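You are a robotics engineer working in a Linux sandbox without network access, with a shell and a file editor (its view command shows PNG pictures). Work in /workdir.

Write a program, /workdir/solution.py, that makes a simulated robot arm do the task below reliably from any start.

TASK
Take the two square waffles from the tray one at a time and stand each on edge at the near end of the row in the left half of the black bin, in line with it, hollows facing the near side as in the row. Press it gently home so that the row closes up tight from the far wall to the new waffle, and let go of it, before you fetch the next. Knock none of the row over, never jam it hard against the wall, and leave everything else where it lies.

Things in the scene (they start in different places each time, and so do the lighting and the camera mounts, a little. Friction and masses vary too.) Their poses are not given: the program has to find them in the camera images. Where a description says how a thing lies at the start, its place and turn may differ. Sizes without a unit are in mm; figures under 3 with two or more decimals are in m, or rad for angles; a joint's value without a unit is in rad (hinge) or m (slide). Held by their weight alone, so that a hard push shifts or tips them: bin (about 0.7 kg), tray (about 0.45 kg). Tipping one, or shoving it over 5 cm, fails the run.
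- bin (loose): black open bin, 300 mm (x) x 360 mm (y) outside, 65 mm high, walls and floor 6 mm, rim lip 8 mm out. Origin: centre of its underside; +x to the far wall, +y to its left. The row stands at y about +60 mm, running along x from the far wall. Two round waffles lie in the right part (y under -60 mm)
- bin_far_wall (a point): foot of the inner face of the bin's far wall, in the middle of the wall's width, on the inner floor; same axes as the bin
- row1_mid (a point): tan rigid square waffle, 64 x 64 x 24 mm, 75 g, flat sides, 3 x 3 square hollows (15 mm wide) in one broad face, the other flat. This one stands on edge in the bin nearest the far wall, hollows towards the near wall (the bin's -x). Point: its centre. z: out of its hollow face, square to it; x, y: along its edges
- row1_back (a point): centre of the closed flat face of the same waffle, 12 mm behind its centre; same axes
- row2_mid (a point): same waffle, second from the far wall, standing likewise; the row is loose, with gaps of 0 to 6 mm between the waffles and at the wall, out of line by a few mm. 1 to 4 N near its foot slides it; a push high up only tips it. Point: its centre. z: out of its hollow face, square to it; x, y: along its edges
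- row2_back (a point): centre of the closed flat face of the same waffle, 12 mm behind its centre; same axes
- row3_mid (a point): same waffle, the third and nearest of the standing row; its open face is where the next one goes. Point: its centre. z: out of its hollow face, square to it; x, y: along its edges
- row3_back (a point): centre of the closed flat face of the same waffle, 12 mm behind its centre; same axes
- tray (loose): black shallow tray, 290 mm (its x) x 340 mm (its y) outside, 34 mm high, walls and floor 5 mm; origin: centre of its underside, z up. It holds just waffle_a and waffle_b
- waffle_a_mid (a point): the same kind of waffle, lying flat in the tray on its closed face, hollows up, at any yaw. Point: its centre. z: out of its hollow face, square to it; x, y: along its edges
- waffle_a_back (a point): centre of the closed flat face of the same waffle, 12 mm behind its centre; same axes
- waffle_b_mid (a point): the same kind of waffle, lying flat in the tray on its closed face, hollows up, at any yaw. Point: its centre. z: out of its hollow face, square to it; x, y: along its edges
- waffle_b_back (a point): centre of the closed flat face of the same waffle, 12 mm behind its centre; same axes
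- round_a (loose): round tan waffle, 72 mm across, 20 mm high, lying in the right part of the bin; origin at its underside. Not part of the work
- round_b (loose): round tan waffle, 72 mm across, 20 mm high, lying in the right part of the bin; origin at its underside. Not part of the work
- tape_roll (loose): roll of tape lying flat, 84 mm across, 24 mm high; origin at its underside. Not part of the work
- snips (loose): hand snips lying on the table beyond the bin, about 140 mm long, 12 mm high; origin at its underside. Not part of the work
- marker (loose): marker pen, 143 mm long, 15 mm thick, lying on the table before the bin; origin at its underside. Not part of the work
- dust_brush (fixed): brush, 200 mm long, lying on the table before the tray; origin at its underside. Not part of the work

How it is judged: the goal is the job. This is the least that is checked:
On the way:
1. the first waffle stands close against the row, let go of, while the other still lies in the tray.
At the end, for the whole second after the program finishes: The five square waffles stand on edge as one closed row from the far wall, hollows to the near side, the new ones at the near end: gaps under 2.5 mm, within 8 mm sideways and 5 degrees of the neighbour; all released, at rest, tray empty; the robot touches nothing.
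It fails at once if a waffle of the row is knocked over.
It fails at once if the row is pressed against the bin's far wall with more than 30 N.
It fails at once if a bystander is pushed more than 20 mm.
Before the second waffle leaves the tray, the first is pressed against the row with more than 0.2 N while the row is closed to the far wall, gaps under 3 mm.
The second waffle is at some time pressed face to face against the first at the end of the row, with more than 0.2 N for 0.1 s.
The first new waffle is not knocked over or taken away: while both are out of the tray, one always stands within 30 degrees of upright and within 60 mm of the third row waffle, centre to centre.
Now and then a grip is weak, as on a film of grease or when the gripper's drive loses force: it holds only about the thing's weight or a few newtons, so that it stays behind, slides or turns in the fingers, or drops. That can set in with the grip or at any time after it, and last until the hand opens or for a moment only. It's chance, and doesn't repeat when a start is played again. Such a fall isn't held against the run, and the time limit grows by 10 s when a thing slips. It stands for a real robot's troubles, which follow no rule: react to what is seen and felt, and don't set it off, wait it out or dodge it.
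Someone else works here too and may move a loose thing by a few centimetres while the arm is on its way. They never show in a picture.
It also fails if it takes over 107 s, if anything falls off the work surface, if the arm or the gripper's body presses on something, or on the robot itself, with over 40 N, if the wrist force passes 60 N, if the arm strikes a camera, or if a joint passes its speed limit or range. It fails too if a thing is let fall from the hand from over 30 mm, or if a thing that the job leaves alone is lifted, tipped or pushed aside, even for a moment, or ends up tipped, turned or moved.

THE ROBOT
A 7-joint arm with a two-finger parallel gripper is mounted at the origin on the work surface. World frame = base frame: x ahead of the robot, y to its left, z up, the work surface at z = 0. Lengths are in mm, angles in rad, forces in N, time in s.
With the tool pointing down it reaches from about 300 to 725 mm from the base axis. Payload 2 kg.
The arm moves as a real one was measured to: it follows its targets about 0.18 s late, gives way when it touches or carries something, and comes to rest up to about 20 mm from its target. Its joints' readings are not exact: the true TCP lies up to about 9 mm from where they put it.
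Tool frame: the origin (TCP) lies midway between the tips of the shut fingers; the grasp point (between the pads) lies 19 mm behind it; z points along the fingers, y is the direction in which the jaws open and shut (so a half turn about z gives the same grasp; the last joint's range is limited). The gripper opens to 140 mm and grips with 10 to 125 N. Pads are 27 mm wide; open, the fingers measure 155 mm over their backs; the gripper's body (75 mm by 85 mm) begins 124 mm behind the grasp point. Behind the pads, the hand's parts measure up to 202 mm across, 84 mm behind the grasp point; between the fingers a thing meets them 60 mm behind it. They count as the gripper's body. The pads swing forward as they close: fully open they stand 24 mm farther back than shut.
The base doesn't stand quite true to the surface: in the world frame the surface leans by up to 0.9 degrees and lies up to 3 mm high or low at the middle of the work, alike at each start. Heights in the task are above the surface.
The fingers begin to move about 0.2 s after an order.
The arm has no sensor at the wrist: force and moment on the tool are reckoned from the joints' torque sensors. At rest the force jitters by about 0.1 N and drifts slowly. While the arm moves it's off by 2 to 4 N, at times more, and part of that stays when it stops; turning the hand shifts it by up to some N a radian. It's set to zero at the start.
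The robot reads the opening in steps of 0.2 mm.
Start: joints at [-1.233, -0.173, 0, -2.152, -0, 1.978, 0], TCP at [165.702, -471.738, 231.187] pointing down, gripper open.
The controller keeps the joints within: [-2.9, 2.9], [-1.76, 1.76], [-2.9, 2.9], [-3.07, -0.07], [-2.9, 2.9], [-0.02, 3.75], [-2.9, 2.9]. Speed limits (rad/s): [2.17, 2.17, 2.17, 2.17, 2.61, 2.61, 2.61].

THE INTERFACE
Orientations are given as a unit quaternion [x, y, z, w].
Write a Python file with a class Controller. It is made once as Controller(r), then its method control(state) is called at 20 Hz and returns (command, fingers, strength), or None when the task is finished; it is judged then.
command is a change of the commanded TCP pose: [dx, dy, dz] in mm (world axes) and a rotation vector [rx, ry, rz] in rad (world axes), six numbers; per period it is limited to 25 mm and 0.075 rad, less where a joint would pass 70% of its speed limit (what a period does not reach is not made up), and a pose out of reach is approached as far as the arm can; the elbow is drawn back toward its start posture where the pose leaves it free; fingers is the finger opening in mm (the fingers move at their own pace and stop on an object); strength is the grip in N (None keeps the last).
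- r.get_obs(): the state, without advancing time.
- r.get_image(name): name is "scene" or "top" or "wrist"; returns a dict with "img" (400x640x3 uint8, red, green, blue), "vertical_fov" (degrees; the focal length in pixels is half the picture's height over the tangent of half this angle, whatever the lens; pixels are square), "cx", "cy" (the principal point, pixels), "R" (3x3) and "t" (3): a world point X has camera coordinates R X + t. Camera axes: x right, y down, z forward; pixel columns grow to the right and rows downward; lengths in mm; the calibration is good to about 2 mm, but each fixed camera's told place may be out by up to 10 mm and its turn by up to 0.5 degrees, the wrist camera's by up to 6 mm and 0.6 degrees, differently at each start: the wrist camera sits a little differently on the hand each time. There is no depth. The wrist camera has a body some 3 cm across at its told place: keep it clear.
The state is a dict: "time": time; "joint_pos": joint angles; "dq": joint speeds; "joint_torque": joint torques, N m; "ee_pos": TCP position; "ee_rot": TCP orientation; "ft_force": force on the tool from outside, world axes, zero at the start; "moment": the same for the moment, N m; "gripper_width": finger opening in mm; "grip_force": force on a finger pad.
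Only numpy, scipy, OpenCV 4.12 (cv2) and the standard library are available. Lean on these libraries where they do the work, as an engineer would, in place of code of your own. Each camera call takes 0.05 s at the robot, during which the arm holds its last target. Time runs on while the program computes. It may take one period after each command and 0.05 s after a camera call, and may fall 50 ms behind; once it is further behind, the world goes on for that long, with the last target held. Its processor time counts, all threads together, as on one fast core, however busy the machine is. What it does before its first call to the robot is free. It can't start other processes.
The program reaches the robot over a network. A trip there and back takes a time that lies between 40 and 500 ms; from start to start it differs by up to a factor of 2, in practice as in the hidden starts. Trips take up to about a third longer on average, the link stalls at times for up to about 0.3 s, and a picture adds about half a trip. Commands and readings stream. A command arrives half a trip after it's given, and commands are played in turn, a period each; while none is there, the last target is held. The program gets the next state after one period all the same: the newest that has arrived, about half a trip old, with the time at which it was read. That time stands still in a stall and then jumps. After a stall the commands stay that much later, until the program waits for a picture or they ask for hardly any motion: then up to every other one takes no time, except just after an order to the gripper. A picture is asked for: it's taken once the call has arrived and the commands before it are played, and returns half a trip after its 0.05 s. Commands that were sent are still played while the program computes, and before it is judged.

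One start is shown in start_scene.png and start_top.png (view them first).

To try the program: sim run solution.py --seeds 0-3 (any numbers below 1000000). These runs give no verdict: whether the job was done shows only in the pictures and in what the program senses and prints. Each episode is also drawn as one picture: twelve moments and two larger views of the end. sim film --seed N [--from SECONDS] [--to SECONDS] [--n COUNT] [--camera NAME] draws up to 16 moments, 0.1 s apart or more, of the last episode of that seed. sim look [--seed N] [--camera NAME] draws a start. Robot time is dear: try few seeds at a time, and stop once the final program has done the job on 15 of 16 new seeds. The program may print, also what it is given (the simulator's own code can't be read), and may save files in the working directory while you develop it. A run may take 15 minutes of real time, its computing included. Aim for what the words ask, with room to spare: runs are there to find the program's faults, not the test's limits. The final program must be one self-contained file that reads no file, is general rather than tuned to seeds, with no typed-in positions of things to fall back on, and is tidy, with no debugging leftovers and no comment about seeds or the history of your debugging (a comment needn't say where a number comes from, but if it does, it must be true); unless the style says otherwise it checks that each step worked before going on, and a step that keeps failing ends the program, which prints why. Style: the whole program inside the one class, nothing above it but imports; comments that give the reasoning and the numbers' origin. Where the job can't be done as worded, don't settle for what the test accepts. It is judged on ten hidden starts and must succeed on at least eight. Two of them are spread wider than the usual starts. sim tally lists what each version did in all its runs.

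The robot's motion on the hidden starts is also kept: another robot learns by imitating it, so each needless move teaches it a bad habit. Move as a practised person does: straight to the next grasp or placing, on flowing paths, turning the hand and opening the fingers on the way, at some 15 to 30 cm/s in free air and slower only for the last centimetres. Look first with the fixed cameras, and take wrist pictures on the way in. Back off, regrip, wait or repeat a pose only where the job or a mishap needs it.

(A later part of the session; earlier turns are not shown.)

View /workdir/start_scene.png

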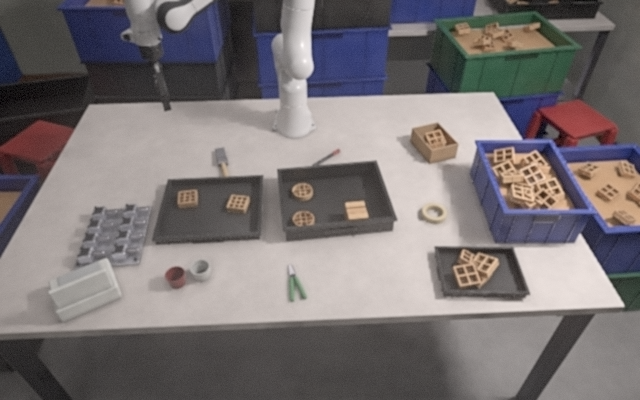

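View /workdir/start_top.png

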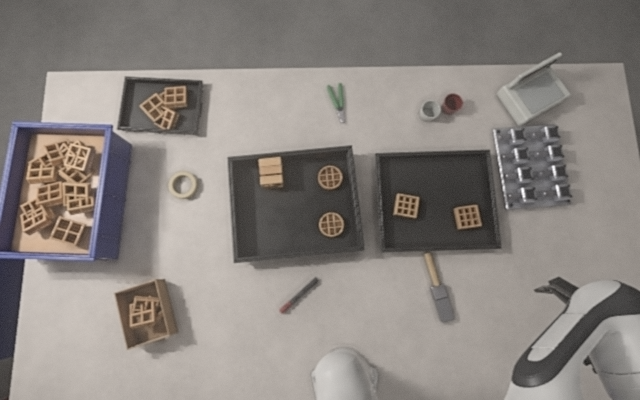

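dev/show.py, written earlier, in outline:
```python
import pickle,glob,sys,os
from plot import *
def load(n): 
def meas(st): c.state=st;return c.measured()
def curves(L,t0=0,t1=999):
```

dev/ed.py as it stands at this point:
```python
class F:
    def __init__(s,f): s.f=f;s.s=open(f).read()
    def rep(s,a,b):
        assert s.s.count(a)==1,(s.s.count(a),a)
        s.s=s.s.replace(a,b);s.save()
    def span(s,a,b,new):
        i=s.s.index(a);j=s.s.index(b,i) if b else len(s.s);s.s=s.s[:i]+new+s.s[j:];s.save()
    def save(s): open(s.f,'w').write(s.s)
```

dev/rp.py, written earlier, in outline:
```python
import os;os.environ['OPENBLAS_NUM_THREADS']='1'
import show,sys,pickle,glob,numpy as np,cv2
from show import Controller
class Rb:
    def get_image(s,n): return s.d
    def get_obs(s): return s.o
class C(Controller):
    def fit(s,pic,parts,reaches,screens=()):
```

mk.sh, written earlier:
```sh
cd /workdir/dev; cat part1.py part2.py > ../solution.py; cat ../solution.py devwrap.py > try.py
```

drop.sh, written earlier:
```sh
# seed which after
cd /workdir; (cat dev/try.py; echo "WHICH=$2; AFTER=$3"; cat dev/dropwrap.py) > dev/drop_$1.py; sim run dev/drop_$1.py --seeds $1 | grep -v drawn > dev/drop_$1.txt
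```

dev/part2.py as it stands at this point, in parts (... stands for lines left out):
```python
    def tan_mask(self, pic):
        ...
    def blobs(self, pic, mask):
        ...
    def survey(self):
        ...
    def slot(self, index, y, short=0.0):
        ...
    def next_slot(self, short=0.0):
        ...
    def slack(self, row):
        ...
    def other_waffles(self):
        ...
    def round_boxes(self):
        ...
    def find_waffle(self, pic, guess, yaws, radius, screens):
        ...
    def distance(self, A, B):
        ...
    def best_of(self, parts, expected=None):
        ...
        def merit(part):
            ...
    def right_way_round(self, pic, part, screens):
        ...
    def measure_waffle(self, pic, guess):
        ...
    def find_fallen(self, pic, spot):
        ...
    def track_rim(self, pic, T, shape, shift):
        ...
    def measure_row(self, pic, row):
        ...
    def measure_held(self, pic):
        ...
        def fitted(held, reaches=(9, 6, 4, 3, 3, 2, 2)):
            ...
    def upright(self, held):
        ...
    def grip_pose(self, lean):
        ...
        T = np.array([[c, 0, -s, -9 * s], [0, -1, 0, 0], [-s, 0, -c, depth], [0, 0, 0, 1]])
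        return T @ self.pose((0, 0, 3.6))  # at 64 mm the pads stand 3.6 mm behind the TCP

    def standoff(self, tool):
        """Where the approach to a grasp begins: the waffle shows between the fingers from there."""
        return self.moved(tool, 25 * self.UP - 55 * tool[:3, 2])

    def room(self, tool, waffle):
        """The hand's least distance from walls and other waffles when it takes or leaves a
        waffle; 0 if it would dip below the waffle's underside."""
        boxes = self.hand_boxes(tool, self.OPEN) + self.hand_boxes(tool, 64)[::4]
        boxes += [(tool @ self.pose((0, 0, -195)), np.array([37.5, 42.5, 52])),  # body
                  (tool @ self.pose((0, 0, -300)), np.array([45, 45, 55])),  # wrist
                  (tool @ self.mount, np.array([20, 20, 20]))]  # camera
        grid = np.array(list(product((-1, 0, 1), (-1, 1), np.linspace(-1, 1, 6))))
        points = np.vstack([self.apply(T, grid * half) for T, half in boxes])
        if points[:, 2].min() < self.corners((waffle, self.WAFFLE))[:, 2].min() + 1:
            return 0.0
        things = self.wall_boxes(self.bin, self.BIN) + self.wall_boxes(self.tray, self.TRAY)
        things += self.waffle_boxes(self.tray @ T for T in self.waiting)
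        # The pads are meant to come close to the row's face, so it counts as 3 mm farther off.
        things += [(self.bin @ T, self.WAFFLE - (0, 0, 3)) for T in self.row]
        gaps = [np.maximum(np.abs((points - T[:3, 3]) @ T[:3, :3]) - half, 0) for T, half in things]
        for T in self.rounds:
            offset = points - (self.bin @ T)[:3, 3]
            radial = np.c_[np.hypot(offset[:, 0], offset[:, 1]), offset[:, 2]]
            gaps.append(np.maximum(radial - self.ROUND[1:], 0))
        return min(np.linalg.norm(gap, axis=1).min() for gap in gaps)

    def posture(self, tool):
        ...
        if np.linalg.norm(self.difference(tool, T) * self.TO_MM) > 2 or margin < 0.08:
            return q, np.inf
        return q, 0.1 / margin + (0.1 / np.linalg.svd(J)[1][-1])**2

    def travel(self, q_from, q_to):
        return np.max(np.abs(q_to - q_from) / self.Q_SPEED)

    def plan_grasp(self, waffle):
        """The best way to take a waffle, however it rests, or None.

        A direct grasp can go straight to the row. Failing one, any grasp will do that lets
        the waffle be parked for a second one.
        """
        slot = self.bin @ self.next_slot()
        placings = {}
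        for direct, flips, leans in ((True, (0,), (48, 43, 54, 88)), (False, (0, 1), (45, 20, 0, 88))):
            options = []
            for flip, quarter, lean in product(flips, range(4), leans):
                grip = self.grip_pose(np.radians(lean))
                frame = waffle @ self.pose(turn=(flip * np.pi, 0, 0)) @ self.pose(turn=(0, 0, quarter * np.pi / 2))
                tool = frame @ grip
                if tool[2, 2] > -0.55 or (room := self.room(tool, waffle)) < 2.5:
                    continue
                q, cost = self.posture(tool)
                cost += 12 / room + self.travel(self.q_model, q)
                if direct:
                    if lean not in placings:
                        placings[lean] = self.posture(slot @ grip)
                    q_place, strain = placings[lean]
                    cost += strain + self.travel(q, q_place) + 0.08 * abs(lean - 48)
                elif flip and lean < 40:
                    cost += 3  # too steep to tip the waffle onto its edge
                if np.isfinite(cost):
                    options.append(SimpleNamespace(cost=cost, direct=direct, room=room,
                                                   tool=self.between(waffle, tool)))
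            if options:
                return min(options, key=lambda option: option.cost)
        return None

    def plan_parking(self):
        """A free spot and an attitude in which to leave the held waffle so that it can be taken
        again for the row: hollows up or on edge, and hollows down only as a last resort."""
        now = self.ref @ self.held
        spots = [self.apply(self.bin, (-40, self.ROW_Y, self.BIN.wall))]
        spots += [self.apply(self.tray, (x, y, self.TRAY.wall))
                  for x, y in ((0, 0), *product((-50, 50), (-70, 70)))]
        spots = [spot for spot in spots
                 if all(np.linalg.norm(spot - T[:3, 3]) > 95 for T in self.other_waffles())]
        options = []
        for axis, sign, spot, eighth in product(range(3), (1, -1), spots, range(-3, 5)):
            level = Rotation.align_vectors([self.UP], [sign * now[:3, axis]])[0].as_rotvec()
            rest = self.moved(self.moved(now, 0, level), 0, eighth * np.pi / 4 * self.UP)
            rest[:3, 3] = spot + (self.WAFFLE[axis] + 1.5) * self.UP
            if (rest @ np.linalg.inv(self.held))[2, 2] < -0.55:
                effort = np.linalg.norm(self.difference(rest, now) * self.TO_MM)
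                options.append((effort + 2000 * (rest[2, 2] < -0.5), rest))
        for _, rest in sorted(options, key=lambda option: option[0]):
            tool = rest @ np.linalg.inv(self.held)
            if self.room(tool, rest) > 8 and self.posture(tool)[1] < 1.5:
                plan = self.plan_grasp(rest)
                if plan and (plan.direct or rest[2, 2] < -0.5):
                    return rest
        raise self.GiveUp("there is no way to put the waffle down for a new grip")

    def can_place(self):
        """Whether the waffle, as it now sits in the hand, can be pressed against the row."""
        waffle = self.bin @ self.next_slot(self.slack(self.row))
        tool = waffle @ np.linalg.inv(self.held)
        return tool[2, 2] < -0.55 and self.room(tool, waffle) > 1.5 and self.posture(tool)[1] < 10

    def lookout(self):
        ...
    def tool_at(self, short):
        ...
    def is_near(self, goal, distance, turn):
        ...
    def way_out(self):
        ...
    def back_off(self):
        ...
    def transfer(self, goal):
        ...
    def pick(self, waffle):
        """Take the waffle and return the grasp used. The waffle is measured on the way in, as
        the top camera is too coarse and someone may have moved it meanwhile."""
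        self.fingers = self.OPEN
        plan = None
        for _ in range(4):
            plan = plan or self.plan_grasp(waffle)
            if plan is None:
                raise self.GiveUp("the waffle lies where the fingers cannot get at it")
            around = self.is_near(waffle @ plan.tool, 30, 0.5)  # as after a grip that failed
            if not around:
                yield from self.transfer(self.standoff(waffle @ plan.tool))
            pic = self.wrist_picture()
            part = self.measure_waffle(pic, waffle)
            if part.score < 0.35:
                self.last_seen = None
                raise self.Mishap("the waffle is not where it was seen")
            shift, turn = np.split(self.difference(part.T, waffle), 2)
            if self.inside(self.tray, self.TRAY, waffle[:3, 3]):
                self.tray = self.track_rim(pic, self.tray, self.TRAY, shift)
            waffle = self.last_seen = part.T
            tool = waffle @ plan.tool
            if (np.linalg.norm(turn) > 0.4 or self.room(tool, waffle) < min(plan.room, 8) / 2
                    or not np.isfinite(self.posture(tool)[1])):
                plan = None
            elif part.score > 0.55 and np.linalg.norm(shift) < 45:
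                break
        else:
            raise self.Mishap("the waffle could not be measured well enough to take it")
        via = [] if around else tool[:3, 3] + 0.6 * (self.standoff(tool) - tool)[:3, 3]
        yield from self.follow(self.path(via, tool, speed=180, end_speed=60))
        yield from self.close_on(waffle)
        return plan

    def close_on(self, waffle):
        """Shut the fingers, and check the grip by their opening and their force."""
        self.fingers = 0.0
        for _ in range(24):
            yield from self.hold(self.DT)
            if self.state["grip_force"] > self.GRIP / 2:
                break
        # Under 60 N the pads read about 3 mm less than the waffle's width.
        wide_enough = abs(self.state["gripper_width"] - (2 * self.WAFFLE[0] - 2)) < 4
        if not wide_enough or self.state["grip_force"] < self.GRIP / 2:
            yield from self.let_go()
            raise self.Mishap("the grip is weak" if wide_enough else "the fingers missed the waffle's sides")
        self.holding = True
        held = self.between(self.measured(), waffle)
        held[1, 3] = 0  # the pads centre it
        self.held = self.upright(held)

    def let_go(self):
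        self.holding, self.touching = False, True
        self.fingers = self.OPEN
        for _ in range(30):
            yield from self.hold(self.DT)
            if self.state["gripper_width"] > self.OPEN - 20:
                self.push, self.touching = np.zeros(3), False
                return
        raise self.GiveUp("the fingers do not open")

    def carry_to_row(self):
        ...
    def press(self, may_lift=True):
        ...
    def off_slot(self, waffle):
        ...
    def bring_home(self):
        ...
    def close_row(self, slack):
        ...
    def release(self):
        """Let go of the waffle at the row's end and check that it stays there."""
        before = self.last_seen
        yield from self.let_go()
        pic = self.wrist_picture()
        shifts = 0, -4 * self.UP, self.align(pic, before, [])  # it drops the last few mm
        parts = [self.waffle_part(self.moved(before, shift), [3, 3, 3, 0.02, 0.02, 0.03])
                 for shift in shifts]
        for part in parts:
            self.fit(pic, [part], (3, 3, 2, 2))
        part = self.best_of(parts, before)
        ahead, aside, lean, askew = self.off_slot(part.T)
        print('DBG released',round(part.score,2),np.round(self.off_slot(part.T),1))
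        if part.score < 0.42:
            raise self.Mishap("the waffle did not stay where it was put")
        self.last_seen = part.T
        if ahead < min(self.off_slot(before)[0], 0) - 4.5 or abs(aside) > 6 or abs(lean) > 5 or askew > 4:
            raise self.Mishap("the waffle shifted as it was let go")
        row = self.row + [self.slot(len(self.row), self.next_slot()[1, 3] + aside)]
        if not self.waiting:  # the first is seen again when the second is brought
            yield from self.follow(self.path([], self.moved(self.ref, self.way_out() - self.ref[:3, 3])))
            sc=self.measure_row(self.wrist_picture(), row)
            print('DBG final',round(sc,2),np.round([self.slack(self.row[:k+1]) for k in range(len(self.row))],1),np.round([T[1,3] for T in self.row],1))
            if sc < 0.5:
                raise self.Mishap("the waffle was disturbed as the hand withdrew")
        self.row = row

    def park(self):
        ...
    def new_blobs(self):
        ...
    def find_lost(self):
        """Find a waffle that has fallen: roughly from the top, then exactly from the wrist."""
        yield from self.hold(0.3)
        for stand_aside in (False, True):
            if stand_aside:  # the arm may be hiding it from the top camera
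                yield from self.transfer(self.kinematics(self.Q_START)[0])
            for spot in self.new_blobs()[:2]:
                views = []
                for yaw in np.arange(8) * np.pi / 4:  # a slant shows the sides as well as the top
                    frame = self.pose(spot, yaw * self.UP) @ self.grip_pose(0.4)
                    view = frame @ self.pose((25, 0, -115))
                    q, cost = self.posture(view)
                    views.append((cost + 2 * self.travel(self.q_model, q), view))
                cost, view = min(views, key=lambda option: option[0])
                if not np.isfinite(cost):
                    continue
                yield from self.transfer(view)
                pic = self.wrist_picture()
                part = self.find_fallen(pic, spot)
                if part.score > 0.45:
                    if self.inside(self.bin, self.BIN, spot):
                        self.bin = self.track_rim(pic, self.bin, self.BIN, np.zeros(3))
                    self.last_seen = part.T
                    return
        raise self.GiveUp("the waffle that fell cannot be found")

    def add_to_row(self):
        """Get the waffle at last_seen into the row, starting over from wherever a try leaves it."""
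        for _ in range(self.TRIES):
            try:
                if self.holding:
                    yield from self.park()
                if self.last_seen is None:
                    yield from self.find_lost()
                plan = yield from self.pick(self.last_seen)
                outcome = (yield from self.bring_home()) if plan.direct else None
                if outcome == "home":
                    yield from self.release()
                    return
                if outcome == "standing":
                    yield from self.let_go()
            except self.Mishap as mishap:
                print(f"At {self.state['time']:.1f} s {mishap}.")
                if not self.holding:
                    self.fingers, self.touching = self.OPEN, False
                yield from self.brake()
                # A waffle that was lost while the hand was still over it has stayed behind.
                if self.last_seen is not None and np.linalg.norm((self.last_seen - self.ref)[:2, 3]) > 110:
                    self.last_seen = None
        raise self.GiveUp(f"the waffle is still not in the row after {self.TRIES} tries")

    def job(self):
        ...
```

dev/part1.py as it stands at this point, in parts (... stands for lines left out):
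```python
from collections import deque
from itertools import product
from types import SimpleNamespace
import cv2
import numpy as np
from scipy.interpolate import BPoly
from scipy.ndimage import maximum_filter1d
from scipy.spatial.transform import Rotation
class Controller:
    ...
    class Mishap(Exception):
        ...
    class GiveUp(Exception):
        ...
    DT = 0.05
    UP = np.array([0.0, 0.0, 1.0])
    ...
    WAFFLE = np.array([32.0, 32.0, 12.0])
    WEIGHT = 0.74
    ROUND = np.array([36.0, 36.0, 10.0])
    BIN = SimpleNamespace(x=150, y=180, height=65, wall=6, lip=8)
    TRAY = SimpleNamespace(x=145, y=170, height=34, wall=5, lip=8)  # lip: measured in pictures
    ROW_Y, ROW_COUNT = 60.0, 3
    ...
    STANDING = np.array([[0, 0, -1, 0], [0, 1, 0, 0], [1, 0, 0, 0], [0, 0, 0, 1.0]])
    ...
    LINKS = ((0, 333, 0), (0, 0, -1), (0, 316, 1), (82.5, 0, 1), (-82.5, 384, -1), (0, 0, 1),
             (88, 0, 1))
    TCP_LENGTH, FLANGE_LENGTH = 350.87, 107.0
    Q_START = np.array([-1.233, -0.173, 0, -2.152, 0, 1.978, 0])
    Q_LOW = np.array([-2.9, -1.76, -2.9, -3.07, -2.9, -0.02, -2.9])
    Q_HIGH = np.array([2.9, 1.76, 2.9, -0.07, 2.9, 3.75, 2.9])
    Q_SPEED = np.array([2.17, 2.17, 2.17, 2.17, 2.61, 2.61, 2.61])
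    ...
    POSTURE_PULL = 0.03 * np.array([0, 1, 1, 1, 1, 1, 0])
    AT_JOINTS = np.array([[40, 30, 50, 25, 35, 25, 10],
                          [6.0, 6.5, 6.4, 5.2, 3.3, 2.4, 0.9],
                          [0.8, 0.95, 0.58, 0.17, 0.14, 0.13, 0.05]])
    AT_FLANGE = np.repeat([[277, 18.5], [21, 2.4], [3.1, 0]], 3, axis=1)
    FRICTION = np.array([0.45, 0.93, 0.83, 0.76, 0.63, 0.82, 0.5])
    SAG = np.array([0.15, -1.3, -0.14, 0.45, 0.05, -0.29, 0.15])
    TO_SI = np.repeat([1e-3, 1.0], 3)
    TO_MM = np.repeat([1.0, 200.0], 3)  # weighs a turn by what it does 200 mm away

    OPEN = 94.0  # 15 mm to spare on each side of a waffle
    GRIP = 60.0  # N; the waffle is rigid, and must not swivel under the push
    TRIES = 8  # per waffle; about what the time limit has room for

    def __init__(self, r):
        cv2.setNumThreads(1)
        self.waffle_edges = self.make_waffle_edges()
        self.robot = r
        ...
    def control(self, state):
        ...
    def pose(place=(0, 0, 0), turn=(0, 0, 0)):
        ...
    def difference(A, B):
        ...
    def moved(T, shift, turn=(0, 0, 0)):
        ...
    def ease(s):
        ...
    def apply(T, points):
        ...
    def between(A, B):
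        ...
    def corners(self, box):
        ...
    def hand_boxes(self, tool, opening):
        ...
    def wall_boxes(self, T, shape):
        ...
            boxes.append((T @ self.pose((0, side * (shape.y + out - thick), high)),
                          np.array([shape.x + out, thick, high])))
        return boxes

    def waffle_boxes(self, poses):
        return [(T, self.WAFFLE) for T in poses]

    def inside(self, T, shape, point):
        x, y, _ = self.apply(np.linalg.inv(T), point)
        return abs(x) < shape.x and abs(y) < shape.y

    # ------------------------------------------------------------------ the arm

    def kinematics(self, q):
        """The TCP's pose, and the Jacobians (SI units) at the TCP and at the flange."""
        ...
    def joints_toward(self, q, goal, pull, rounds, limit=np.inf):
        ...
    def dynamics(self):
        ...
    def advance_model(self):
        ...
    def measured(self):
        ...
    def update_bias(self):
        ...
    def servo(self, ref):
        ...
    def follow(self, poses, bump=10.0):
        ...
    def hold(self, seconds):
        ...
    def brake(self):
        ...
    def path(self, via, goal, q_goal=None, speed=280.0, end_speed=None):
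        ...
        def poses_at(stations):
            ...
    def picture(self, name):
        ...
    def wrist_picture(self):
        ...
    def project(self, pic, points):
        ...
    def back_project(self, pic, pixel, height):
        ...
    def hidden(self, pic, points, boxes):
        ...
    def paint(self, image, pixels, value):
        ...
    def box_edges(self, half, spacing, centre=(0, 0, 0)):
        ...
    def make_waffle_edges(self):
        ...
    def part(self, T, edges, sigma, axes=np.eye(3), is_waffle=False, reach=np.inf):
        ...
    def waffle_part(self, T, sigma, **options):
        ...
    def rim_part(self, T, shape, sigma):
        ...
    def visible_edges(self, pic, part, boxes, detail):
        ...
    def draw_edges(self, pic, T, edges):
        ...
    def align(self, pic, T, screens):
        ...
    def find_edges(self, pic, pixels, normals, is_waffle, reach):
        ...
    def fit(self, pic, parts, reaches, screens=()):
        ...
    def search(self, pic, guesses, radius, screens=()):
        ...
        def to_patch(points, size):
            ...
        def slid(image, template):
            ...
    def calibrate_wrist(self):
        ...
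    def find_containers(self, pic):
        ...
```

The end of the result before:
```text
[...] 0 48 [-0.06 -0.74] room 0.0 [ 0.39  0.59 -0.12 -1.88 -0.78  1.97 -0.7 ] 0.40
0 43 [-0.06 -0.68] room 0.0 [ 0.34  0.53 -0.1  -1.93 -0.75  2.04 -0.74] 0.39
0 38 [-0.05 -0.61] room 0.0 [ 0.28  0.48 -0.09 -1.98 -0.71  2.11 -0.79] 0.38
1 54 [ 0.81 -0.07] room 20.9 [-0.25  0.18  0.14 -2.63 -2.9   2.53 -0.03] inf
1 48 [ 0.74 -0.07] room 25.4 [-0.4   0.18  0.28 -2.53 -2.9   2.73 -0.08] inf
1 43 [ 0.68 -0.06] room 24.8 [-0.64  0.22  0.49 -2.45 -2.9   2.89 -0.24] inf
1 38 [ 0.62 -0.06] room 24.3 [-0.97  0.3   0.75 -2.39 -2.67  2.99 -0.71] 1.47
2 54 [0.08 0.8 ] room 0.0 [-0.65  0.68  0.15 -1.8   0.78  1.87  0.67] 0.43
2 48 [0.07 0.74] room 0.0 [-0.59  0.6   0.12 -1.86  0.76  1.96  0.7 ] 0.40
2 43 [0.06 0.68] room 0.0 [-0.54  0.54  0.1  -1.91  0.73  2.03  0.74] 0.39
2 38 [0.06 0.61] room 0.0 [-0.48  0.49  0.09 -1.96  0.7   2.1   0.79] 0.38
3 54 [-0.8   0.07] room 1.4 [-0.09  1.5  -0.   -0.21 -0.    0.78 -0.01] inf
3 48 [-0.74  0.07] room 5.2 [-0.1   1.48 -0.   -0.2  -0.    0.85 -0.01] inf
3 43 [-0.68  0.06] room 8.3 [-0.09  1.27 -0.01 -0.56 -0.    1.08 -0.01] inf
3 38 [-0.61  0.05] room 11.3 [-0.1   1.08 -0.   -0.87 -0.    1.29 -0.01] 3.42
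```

```bash
cd /workdir/dev; cat > fl2.py <<'E'
from show import *
for n in '21379 21380 21388 21455 21516 21525 21587 22111 22138 22172 22256 21607'.split():
  L=load(n);vars(c).update(pickle.loads(L['ev'][-2]));c.row=c.row[:4];s=c.bin@c.next_slot();o=[]
  for lean in (54,48,43,38,34):
    t=s@c.grip_pose(np.radians(lean));qq,co=c.posture(t);o.append('%d: %.1f %.2f q5 %.2f'%(lean,c.room(t,s),co,qq[4]))
  print(n,s[:2,3].round(),'%.2f'%np.arctan2(c.bin[1,0],c.bin[0,0]),' | '.join(o))
E
python fl2.py
```

```text
21379 [596. 274.] -0.06 54: 6.5 0.95 q5 -1.58 | 48: 6.5 0.74 q5 -1.86 | 43: 6.5 0.66 q5 -2.01 | 38: 6.5 0.68 q5 -2.11 | 34: 6.5 0.78 q5 -2.17
21380 [518. 316.] -0.04 54: 6.5 0.85 q5 -1.52 | 48: 6.5 0.70 q5 -1.75 | 43: 6.5 0.65 q5 -1.87 | 38: 6.5 0.67 q5 -1.96 | 34: 6.5 0.77 q5 -2.01
21388 [548. 253.] -0.04 54: 6.5 1.12 q5 -1.70 | 48: 6.5 0.84 q5 -1.95 | 43: 6.5 0.76 q5 -2.08 | 38: 6.5 0.83 q5 -2.17 | 34: 6.5 1.07 q5 -2.21
21455 [592. 218.] -0.07 54: 6.5 1.15 q5 -1.75 | 48: 6.5 0.84 q5 -2.02 | 43: 6.5 0.75 q5 -2.16 | 38: 6.5 0.84 q5 -2.26 | 34: 6.5 1.15 q5 -2.30
21516 [579. 267.] -0.08 54: 6.5 0.98 q5 -1.55 | 48: 6.5 0.77 q5 -1.82 | 43: 6.5 0.68 q5 -1.97 | 38: 6.5 0.69 q5 -2.07 | 34: 6.5 0.79 q5 -2.13
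21525 [503. 227.] 0.04 54: 6.5 1.47 q5 -1.98 | 48: 6.5 1.04 q5 -2.20 | 43: 6.5 1.05 q5 -2.31 | 38: 6.5 inf q5 -2.36 | 34: 6.5 inf q5 -2.39
21587 [524. 220.] -0.11 54: 6.5 1.07 q5 -1.74 | 48: 6.5 0.83 q5 -1.94 | 43: 6.5 0.79 q5 -2.05 | 38: 6.5 0.92 q5 -2.12 | 34: 6.5 1.32 q5 -2.15
22111 [517. 353.] -0.11 54: 6.5 0.62 q5 -1.35 | 48: 6.5 0.56 q5 -1.55 | 43: 6.5 0.54 q5 -1.67 | 38: 6.5 0.55 q5 -1.76 | 34: 6.5 0.60 q5 -1.81
22138 [540. 379.] 0.05 54: 6.5 0.90 q5 -1.48 | 48: 6.5 0.73 q5 -1.76 | 43: 6.5 0.65 q5 -1.91 | 38: 6.5 0.66 q5 -2.01 | 34: 6.5 0.75 q5 -2.07
22172 [546. 217.] -0.11 54: 6.5 1.13 q5 -1.77 | 48: 6.5 0.86 q5 -2.00 | 43: 6.5 0.82 q5 -2.11 | 38: 6.5 0.99 q5 -2.18 | 34: 6.5 inf q5 -2.22
22256 [566. 179.] -0.10 54: 6.5 1.33 q5 -1.86 | 48: 6.5 0.94 q5 -2.11 | 43: 6.5 0.88 q5 -2.24 | 38: 6.5 1.12 q5 -2.32 | 34: 6.5 inf q5 -2.36
21607 [558. 333.] 0.03 54: 6.4 0.91 q5 -1.53 | 48: 6.4 0.72 q5 -1.81 | 43: 6.4 0.65 q5 -1.96 | 38: 6.4 0.65 q5 -2.07 | 34: 4.7 0.73 q5 -2.12
```

```bash
cd /workdir/dev; python - <<'E'
from ed import F
f=F('part2.py')
f.rep("((True, (0,), (48, 43, 54, 88)), (False","((True, (0,), (48, 43, 54, 38, 88)), (False")
E
sh mk.sh; cat > fl3.py <<'E'
from show import *
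L=load('22256');vars(c).update(pickle.loads(L['ev'][-2]));c.row=[c.slot(i,60) for i in range(4)]
for yaw in (-.25,-.1,.05,.2):
  print('yaw',yaw)
  for x in (460,540,640):
    o=[]
    for y in (80,130,180,260,450):
      c.bin=c.pose((0,0,0),(0,0,yaw));c.bin[:3,3]=[x,y,38]-(c.bin@c.next_slot())[:3,3];s=c.bin@c.next_slot();r=''
      for lean in (54,48,43):
        g=c.grip_pose(np.radians(lean));c.held=np.linalg.inv(g);r+='%4.1f/%-4.1f'%(c.posture(s@g)[1],c.posture(c.lookout())[1])
      o.append('y%d %s'%(y,r))
    print(x,' | '.join(o))
E
python fl3.py
```

```text
yaw -0.25
460 y80  1.7/1.3  1.2/1.5  1.2/1.5  | y130  1.4/1.2  1.1/1.3  1.0/1.3  | y180  1.1/0.9  0.9/1.0  0.8/1.0  | y260  0.7/0.5  0.6/0.5  0.6/0.5  | y450  0.4/0.4  0.4/0.4  0.4/0.4 
540 y80  1.4/0.8  1.0/0.8  0.9/0.7  | y130  1.1/0.7  0.9/0.7  0.8/0.7  | y180  0.9/0.7  0.7/0.7  0.7/0.6  | y260  0.6/0.4  0.6/0.4  0.6/0.4  | y450  0.4/0.4  0.4/0.4  0.4/0.4 
640 y80  1.3/0.5  0.9/0.5  0.7/0.5  | y130  1.0/0.5  0.8/0.5  0.7/0.5  | y180  0.8/0.5  0.7/0.5  0.6/0.4  | y260  0.6/0.4  0.6/0.4  0.5/0.4  | y450  0.5/0.5  0.5/0.5  0.5/0.5 
yaw -0.1
460 y80  2.1/1.3  1.5/1.4  inf/1.4  | y130  1.7/1.2  1.2/1.3  1.3/1.3  | y180  1.4/1.1  1.0/1.1  1.0/1.1  | y260  1.0/0.7  0.8/0.8  0.7/0.7  | y450  0.4/0.4  0.4/0.4  0.4/0.4 
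540 y80  1.8/0.7  1.2/0.7  1.6/0.7  | y130  1.5/0.7  1.0/0.7  1.0/0.7  | y180  1.2/0.7  0.9/0.7  0.8/0.6  | y260  0.9/0.6  0.7/0.6  0.7/0.6  | y450  0.5/0.4  0.5/0.4  0.5/0.4 
640 y80  1.7/0.5  1.0/0.5  0.9/0.5  | y130  1.5/0.5  0.9/0.5  0.8/0.4  | y180  1.3/0.4  0.9/0.5  0.7/0.4  | y260  0.9/0.4  0.7/0.4  0.6/0.4  | y450  0.5/0.4  0.5/0.4  0.5/0.4 
yaw 0.05
460 y80  3.2/1.2  inf/1.3  inf/1.3  | y130  2.2/1.1  1.7/1.2  inf/1.2  | y180  1.8/1.0  1.2/1.1  1.4/1.1  | y260  1.3/0.8  0.9/0.9  0.9/0.8  | y450  0.6/0.4  0.5/0.4  0.5/0.4 
540 y80  2.1/0.7  inf/0.7  inf/0.7  | y130  1.9/0.7  1.4/0.7  inf/0.7  | y180  1.6/0.7  1.1/0.7  1.1/0.6  | y260  1.2/0.6  0.9/0.6  0.8/0.6  | y450  0.6/0.4  0.6/0.4  0.5/0.4 
640 y80  1.9/0.5  1.1/0.5  1.3/0.4  | y130  1.9/0.5  1.0/0.5  0.9/0.4  | y180  1.8/0.4  1.0/0.4  0.8/0.4  | y260  1.5/0.4  0.9/0.4  0.7/0.4  | y450  0.6/0.4  0.7/0.4  0.6/0.4 
yaw 0.2
460 y80  7.8/1.7  inf/1.9  inf/1.9  | y130  inf/1.1  inf/1.2  inf/1.2  | y180  2.4/1.0  inf/1.0  inf/1.0  | y260  1.6/0.8  1.1/0.8  1.2/0.8  | y450  0.8/0.5  0.7/0.5  0.6/0.4 
540 y80  2.0/1.0  inf/1.0  inf/0.9  | y130  2.1/0.8  inf/0.8  inf/0.7  | y180  1.9/0.6  1.5/0.6  inf/0.6  | y260  1.6/0.6  1.0/0.6  1.0/0.5  | y450  0.9/0.4  0.7/0.4  0.6/0.4 
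640 y80  1.7/0.7  1.0/0.7  inf/0.6  | y130  1.8/0.5  1.0/0.5  inf/0.5  | y180  2.1/0.4  1.0/0.4  1.1/0.4  | y260  2.3/0.4  1.0/0.4  0.8/0.4  | y450  0.9/0.4  1.0/0.4  0.8/0.4
```

```bash
cd /workdir/dev; sh drop.sh 16 1 1.1 & sh drop.sh 17 1 1.4 & sh drop.sh 18 2 0.9 & sh drop.sh 19 2 2.0 & wait; cat drop_1[6-9].txt
```

```text
seed 16: ran (40.76 s, 1.75 s of it while the program computed)
  peaks (forces smoothed over 0.04 s; joint_speed as a share of its limit): {'wrist_N': 6.04, 'joint_speed': 0.54}
  printed:
    FORCED DROP at 7.0 [ 457. -178.  150.]
    At 7.9 s the waffle slipped out of the fingers.
    DBG press t 24.4 meet 9.7 over 0.2 past -2.5 felt 6.6
    DBG pressed True 0.9 [-3.2  0.1 -1.5  0.5]
    DBG released 0.69 [-2.3  1.3 -0.2  0.7]
    DBG press t 36.9 meet -0.9 over 1.5 past -0.1 felt 2.2
    DBG pressed True 1.3 [-1.2 -0.4  0.   0.7]
    DBG released 0.52 [-3.3 -0.4 -1.4  0.2]
    DBG final 0.66 [ 2.8  1.8  1.5  1.7 -1. ] [57.3 58.9 61.9 62.6 62.8]
    Done: 5 waffles stand in a closed row.
    log 22650_2327
1 run
seed 17: ran (17.83 s, 2.3 s of it while the program computed)
  peaks (forces smoothed over 0.04 s; joint_speed as a share of its limit): {'wrist_N': 3.0, 'joint_speed': 0.48}
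  printed:
    FORCED DROP at 7.6 [ 532. -101.  158.]
    At 8.6 s the waffle slipped out of the fingers.
    Stopped: the waffle lies where the fingers cannot get at it
    log 22556_2332
1 run
seed 18: ran (27.31 s, 1.44 s of it while the program computed)
  peaks (forces smoothed over 0.04 s; joint_speed as a share of its limit): {'wrist_N': 4.12, 'joint_speed': 0.49}
  printed:
    DBG press t 12.7 meet 8.0 over 0.5 past 0.4 felt 5.2
    DBG pressed True 0.1 [-1.1 -1.1 -1.1  0.2]
    DBG released 0.65 [-2.7  0.2  0.   0.4]
    FORCED DROP at 20.7 [ 524. -124.  139.]
    At 21.6 s the waffle slipped out of the fingers.
    Stopped: the waffle lies where the fingers cannot get at it
    log 22602_2336
1 run
seed 19: ran (40.58 s, 1.85 s of it while the program computed)
  peaks (forces smoothed over 0.04 s; joint_speed as a share of its limit): {'wrist_N': 4.81, 'joint_speed': 0.53}
  printed:
    DBG press t 12.2 meet 8.9 over 1.6 past 0.3 felt 2.7
    DBG pressed True 1.7 [-2.4 -0.7 -1.7  0.2]
    DBG released 0.68 [-2.  -0.4 -0.3  0.5]
    FORCED DROP at 21.7 [496. 186. 161.]
    At 22.7 s the waffle slipped out of the fingers.
    DBG press t 36.2 meet -0.1 over 0.9 past -0.1 felt 2.5
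    DBG pressed True 1.6 [-0.  -0.8 -0.3  0.7]
    DBG released 0.78 [-0.9  0.   0.9  0.1]
    DBG final 0.73 [ 2.6  2.1  1.5  1.9 -0.1] [61.1 59.1 60.8 61.4 62.1]
    Done: 5 waffles stand in a closed row.
    log 22659_2329
1 run
```

```bash
cd /workdir/dev; python -c "
from show import *
L=load('22556');shots(L,z=1.1,cols=5,sel=[3,4,5,6,7],crop=(slice(20,400),slice(130,510)));a=cv2.imread('../pics/b.png')
L=load('22602');shots(L,z=1.1,cols=5,sel=[7,8,9,10,11],crop=(slice(20,400),slice(130,510)));b=cv2.imread('../pics/b.png')
L=load('22650');shots(L,z=1.1,cols=5,sel=[3,4,5,6,7],crop=(slice(20,400),slice(130,510)));d=cv2.imread('../pics/b.png')
cv2.imwrite('../pics/b.png',np.vstack([a,b,d]))"
```

View /workdir/pics/b.png

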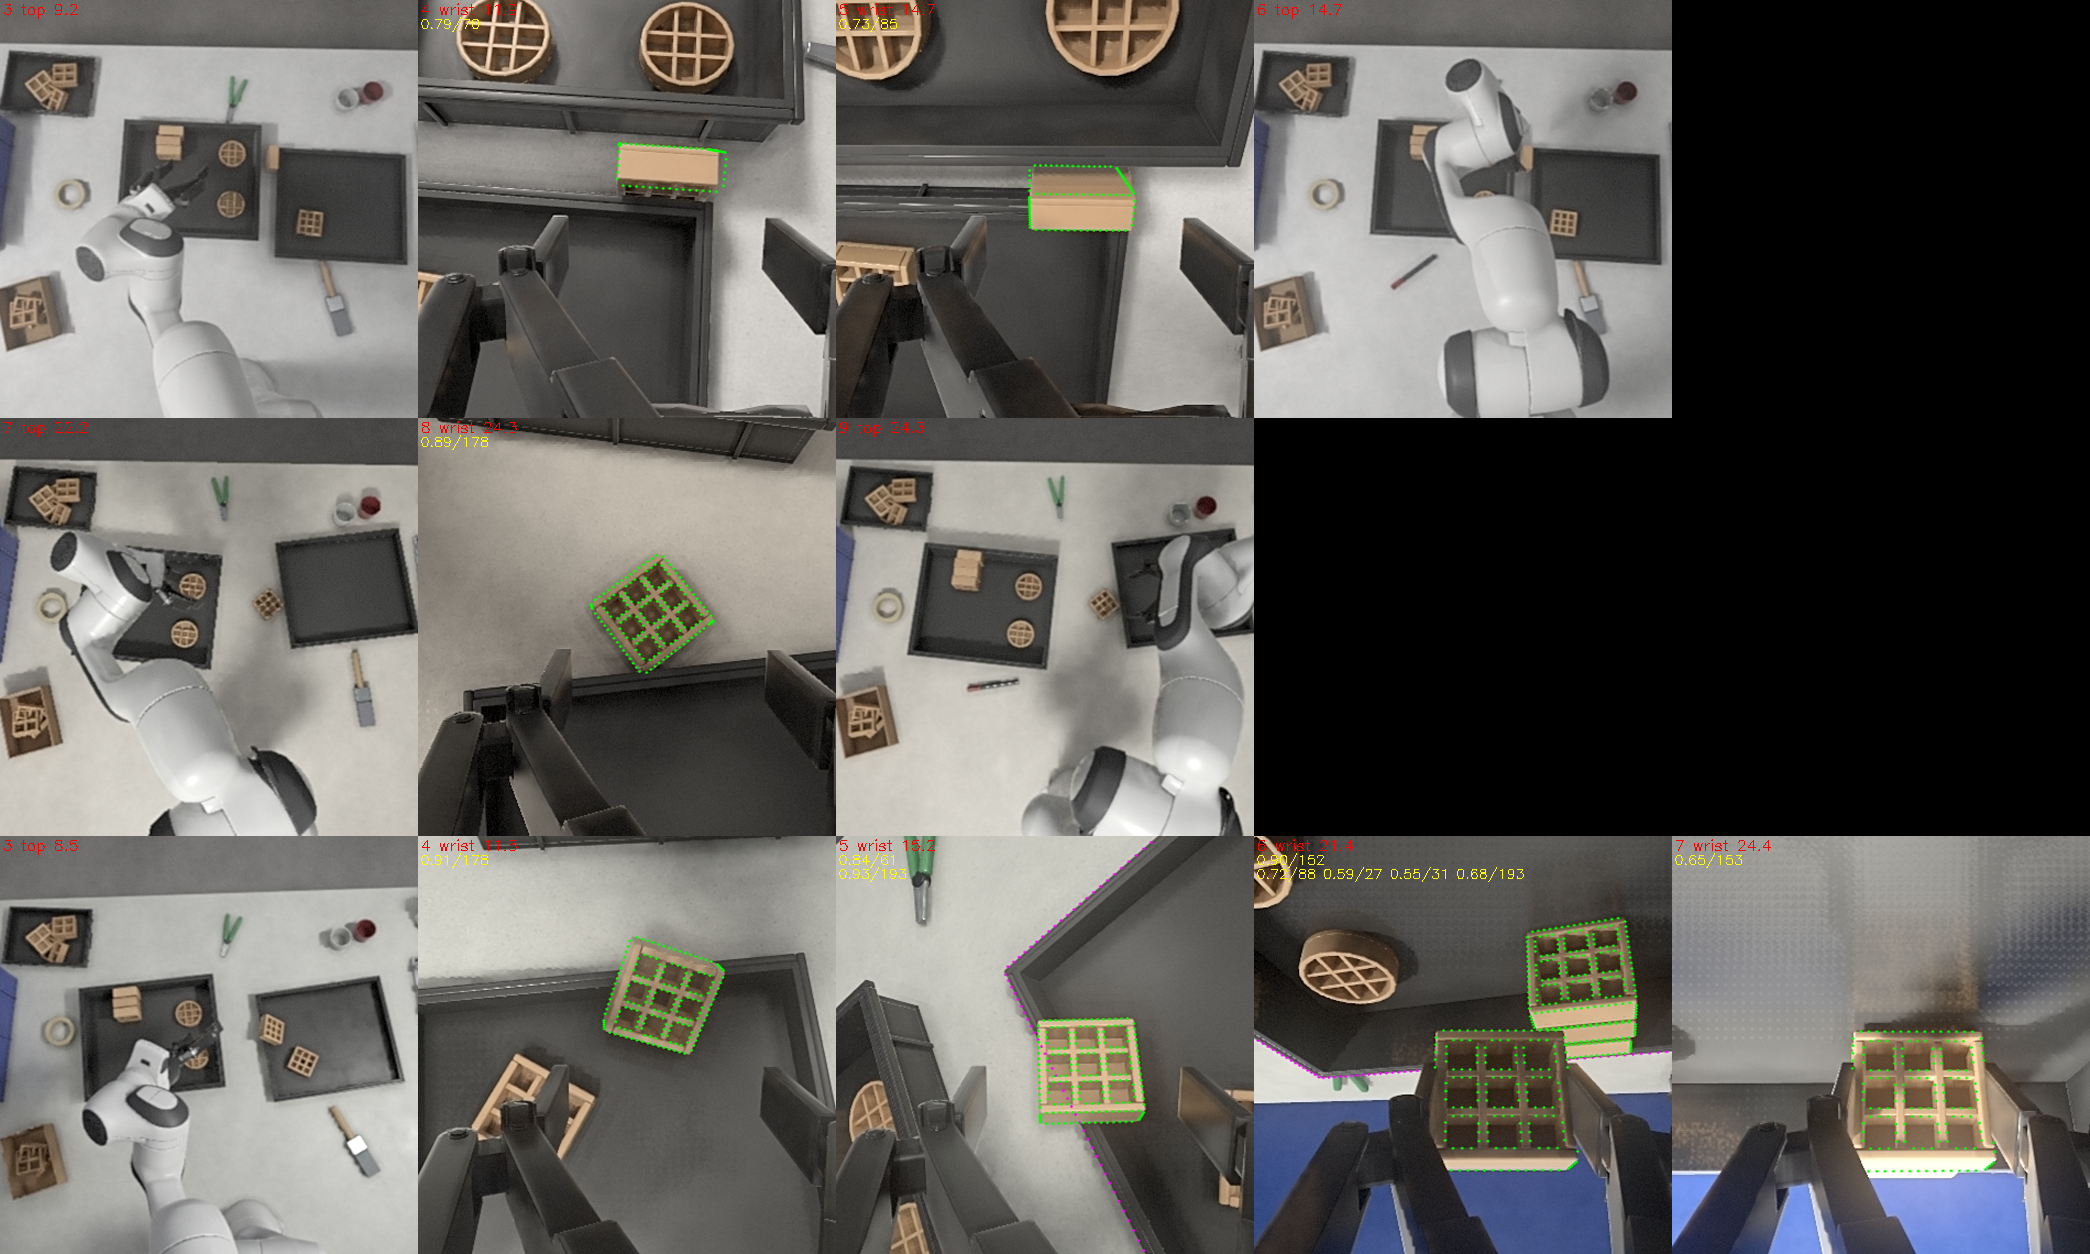

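```bash
cd /workdir/dev; cat > e11.py <<'E'
from ed import F
f=F('part1.py')
f.rep("""    OPEN = 94.0  # 15 mm to spare on each side of a waffle
""","""    OPEN, NARROW = 94.0, 78.0  # 15 mm to spare on each side of a waffle, or 7 in a tight spot
""")
f.rep('''    def inside(self, T, shape, point):
        x, y, _ = self.apply(np.linalg.inv(T), point)
        return abs(x) < shape.x and abs(y) < shape.y''','''    def inside(self, T, shape, point, margin=0):
        x, y, _ = self.apply(np.linalg.inv(T), point)
        return abs(x) < shape.x + margin and abs(y) < shape.y + margin''')
f=F('part2.py')
f.rep("def room(self, tool, waffle):","def room(self, tool, waffle, opening=OPEN):")
f.rep("self.hand_boxes(tool, self.OPEN) + self","self.hand_boxes(tool, opening) + self")
f.span("    def plan_grasp(","    def plan_parking(",'''    def plan_grasp(self, waffle):
        """The best way to take a waffle, however it rests, or None.

        A direct grasp can go straight to the row. Failing one, any grasp will do that lets
        the waffle be parked for a second one: from either face, and off centre if need be.
        """
        slot = self.bin @ self.next_slot()
        placings = {}
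        for direct, flips, leans, offsets in ((True, (0,), (48, 43, 54, 38, 88), (0,)),
                                              (False, (0, 1), (45, 20, 0, 68, 88), (0, 18, -18))):
            options = []
            for flip, quarter, lean, offset in product(flips, range(4), leans, offsets):
                grip = self.moved(self.grip_pose(np.radians(lean)), (offset, 0, 0))
                side = self.pose(turn=(flip * np.pi, 0, 0)) @ self.pose(turn=quarter * np.pi / 2 * self.UP)
                tool = waffle @ side @ grip
                if tool[2, 2] > self.FLATTEST:
                    continue
                opening, room = self.OPEN, self.room(tool, waffle)
                if room < 5:
                    opening, room = self.NARROW, self.room(tool, waffle, self.NARROW)
                if room < 2.5:
                    continue
                q, cost = self.posture(tool)
                cost += 12 / room + self.travel(self.q_model, q)
                cost += (opening == self.NARROW) + 0.03 * abs(offset)
                if direct:
                    if lean not in placings:
                        placings[lean] = self.posture(slot @ grip)
                    q_place, strain = placings[lean]
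                    cost += strain + self.travel(q, q_place) + 0.08 * abs(lean - 48)
                elif flip and lean < 40:
                    cost += 3  # too steep to tip the waffle onto its edge
                if np.isfinite(cost):
                    options.append(SimpleNamespace(cost=cost, direct=direct, room=room,
                                                   opening=opening, tool=side @ grip))
            if options:
                return min(options, key=lambda option: option.cost)
        return None

''')
f.rep("[2, 2] < -0.55:\n                effort","[2, 2] < self.FLATTEST:\n                effort")
f.rep("return tool[2, 2] < -0.55 and self.room(tool, waffle) > 1.5 and self.posture(tool)[1] < 10","return (tool[2, 2] < self.FLATTEST and self.room(tool, waffle) > 1.5\n                and self.posture(tool)[1] < 10)")
f.rep("""        self.fingers = self.OPEN
        plan = None
""","""        plan = None
""")
f.rep("""            around = self.is_near(""","""            self.fingers = plan.opening
            around = self.is_near(""")
f.rep("""            if (np.linalg.norm(turn) > 0.4 or self.room(tool, waffle) < min(plan.room, 8) / 2
                    or not np.isfinite(self.posture(tool)[1])):""","""            cramped = self.room(tool, waffle, plan.opening) < min(plan.room, 8) / 2
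            if cramped or np.linalg.norm(turn) > 0.4 or not np.isfinite(self.posture(tool)[1]):""")
f.rep("""        self.fingers = 0.0
""","""        opening, self.fingers = self.fingers, 0.0
""")
f.rep("""            yield from self.let_go()
            raise self.Mishap("the grip is weak\"""","""            yield from self.let_go(opening)
            raise self.Mishap("the grip is weak\"""")
f.rep("""    def let_go(self):
        self.holding, self.touching = False, True
        self.fingers = self.OPEN
""","""    def let_go(self, opening=OPEN):
        self.holding, self.touching = False, True
        self.fingers = opening
""")
f.rep('''> self.OPEN - 20:''','''> self.NARROW - 4:''')
f.rep("""                    if self.inside(self.bin, self.BIN, spot):
                        self.bin = self.track_rim(pic, self.bin, self.BIN, np.zeros(3))
""","""                    if self.inside(self.bin, self.BIN, spot, 80):
                        self.bin = self.track_rim(pic, self.bin, self.BIN, np.zeros(3))
                    if self.inside(self.tray, self.TRAY, spot, 80):
                        self.tray = self.track_rim(pic, self.tray, self.TRAY, np.zeros(3))
""")
f.rep("""                if not self.holding:
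                    self.fingers, self.touching = self.OPEN, False
""","""                if not self.holding:
                    self.fingers, self.touching = self.fingers or self.OPEN, False
""")
f=F('part1.py')
f.rep("""    TRIES = 8""","""    FLATTEST = -0.55  # the fingers point at least 33 degrees below level, to keep the wrist high
    TRIES = 8""")
E
python e11.py; sh mk.sh; cat > t11.py <<'E'
from rp import *
import time
for n,i in (('22556',4),('22556',5),('22602',8)):
    L=show.load(n);c=C(Rb());c.F=[];c.idx=i;j=sum(s[0]=='wrist' for s in L['shots'][2:i]);c.robot.d=L['shots'][i][2];c.robot.o=L['obs'][j];vars(c).update(pickle.loads(L['ev'][i]))
    pic=c.wrist_picture();w=max([f[3][0] for f in L['fits'] if f[0]==i and f[3][0]['is_waffle']],key=lambda p:p['score']**2*p['seen'])['T']
    b=c.track_rim(pic,c.bin,c.BIN,np.zeros(3));t=c.track_rim(pic,c.tray,c.TRAY,np.zeros(3));print(c.difference(b,c.bin),c.difference(t,c.tray));c.bin,c.tray=b,t
    if c.last_seen is not None: w=c.measure_waffle(pic,c.last_seen).T
    print(n,i,w[:3].round(2));t0=time.time();p=c.plan_grasp(w);print(p,time.time()-t0)
    if p: c.ref=w@p.tool;c.held=c.upright(np.linalg.inv(p.tool));t0=time.time();print(c.plan_parking(),time.time()-t0)
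E
python t11.py
```

```text
[15.87 -6.04 -3.89  0.    0.   -0.05] [-14.44  -1.81  -0.13  -0.     0.    -0.03]
22556 4 [[ -0.01  -1.     0.08 601.45]
 [  0.34   0.07   0.94 -83.3 ]
 [ -0.94   0.03   0.34  48.43]]
namespace(cost=np.float64(3.671091011759885), direct=True, room=np.float64(10.982091165269273), opening=94.0, tool=array([[-0.67,  0.  ,  0.74,  9.36],
       [ 0.  ,  1.  , -0.  , -0.  ],
       [-0.74,  0.  , -0.67, -0.88],
       [ 0.  ,  0.  ,  0.  ,  1.  ]])) 0.09918522834777832
[[  -0.      1.      0.08  524.17]
 [   0.     -0.08    1.   -204.93]
 [   1.      0.     -0.     40.6 ]
 [   0.      0.      0.      1.  ]] 0.23394560813903809
[-0.09 -1.33  0.03 -0.   -0.   -0.04] [-3.78 12.26  0.54 -0.01 -0.   -0.01]
22556 5 [[  0.06   1.    -0.04 606.79]
 [ -0.27  -0.03  -0.96 -92.26]
 [ -0.96   0.07   0.27  35.6 ]]
namespace(cost=np.float64(3.397104317413584), direct=False, room=np.float64(7.064820537763794), opening=94.0, tool=array([[-0.37,  0.  ,  0.93, -6.32],
       [ 0.  ,  1.  , -0.  ,  0.  ],
       [-0.93,  0.  , -0.37,  2.67],
       [ 0.  ,  0.  ,  0.  ,  1.  ]])) 0.24065828323364258
[[   0.     -1.     -0.04  533.22]
 [   0.      0.04   -1.   -189.47]
 [   1.     -0.      0.     40.99]
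 [   0.      0.      0.      1.  ]] 0.23164963722229004
[0. 0. 0. 0. 0. 0.] [ 5.07 -2.85  3.18  0.   -0.    0.04]
22602 8 [[  0.61   0.79   0.03 512.89]
 [ -0.79   0.61  -0.02 -80.09]
 [ -0.03  -0.01   1.    10.48]]
namespace(cost=np.float64(6.417595177914094), direct=True, room=np.float64(4.845362124004213), opening=78.0, tool=array([[-0.67,  0.  ,  0.74,  9.36],
       [ 0.  ,  1.  , -0.  , -0.  ],
       [-0.74,  0.  , -0.67, -0.88],
       [ 0.  ,  0.  ,  0.  ,  1.  ]])) 0.16924619674682617
[[  -0.61   -0.79   -0.    496.21]
 [   0.79   -0.61    0.   -232.1 ]
 [  -0.      0.      1.     18.04]
 [   0.      0.      0.      1.  ]] 0.3681156635284424
```

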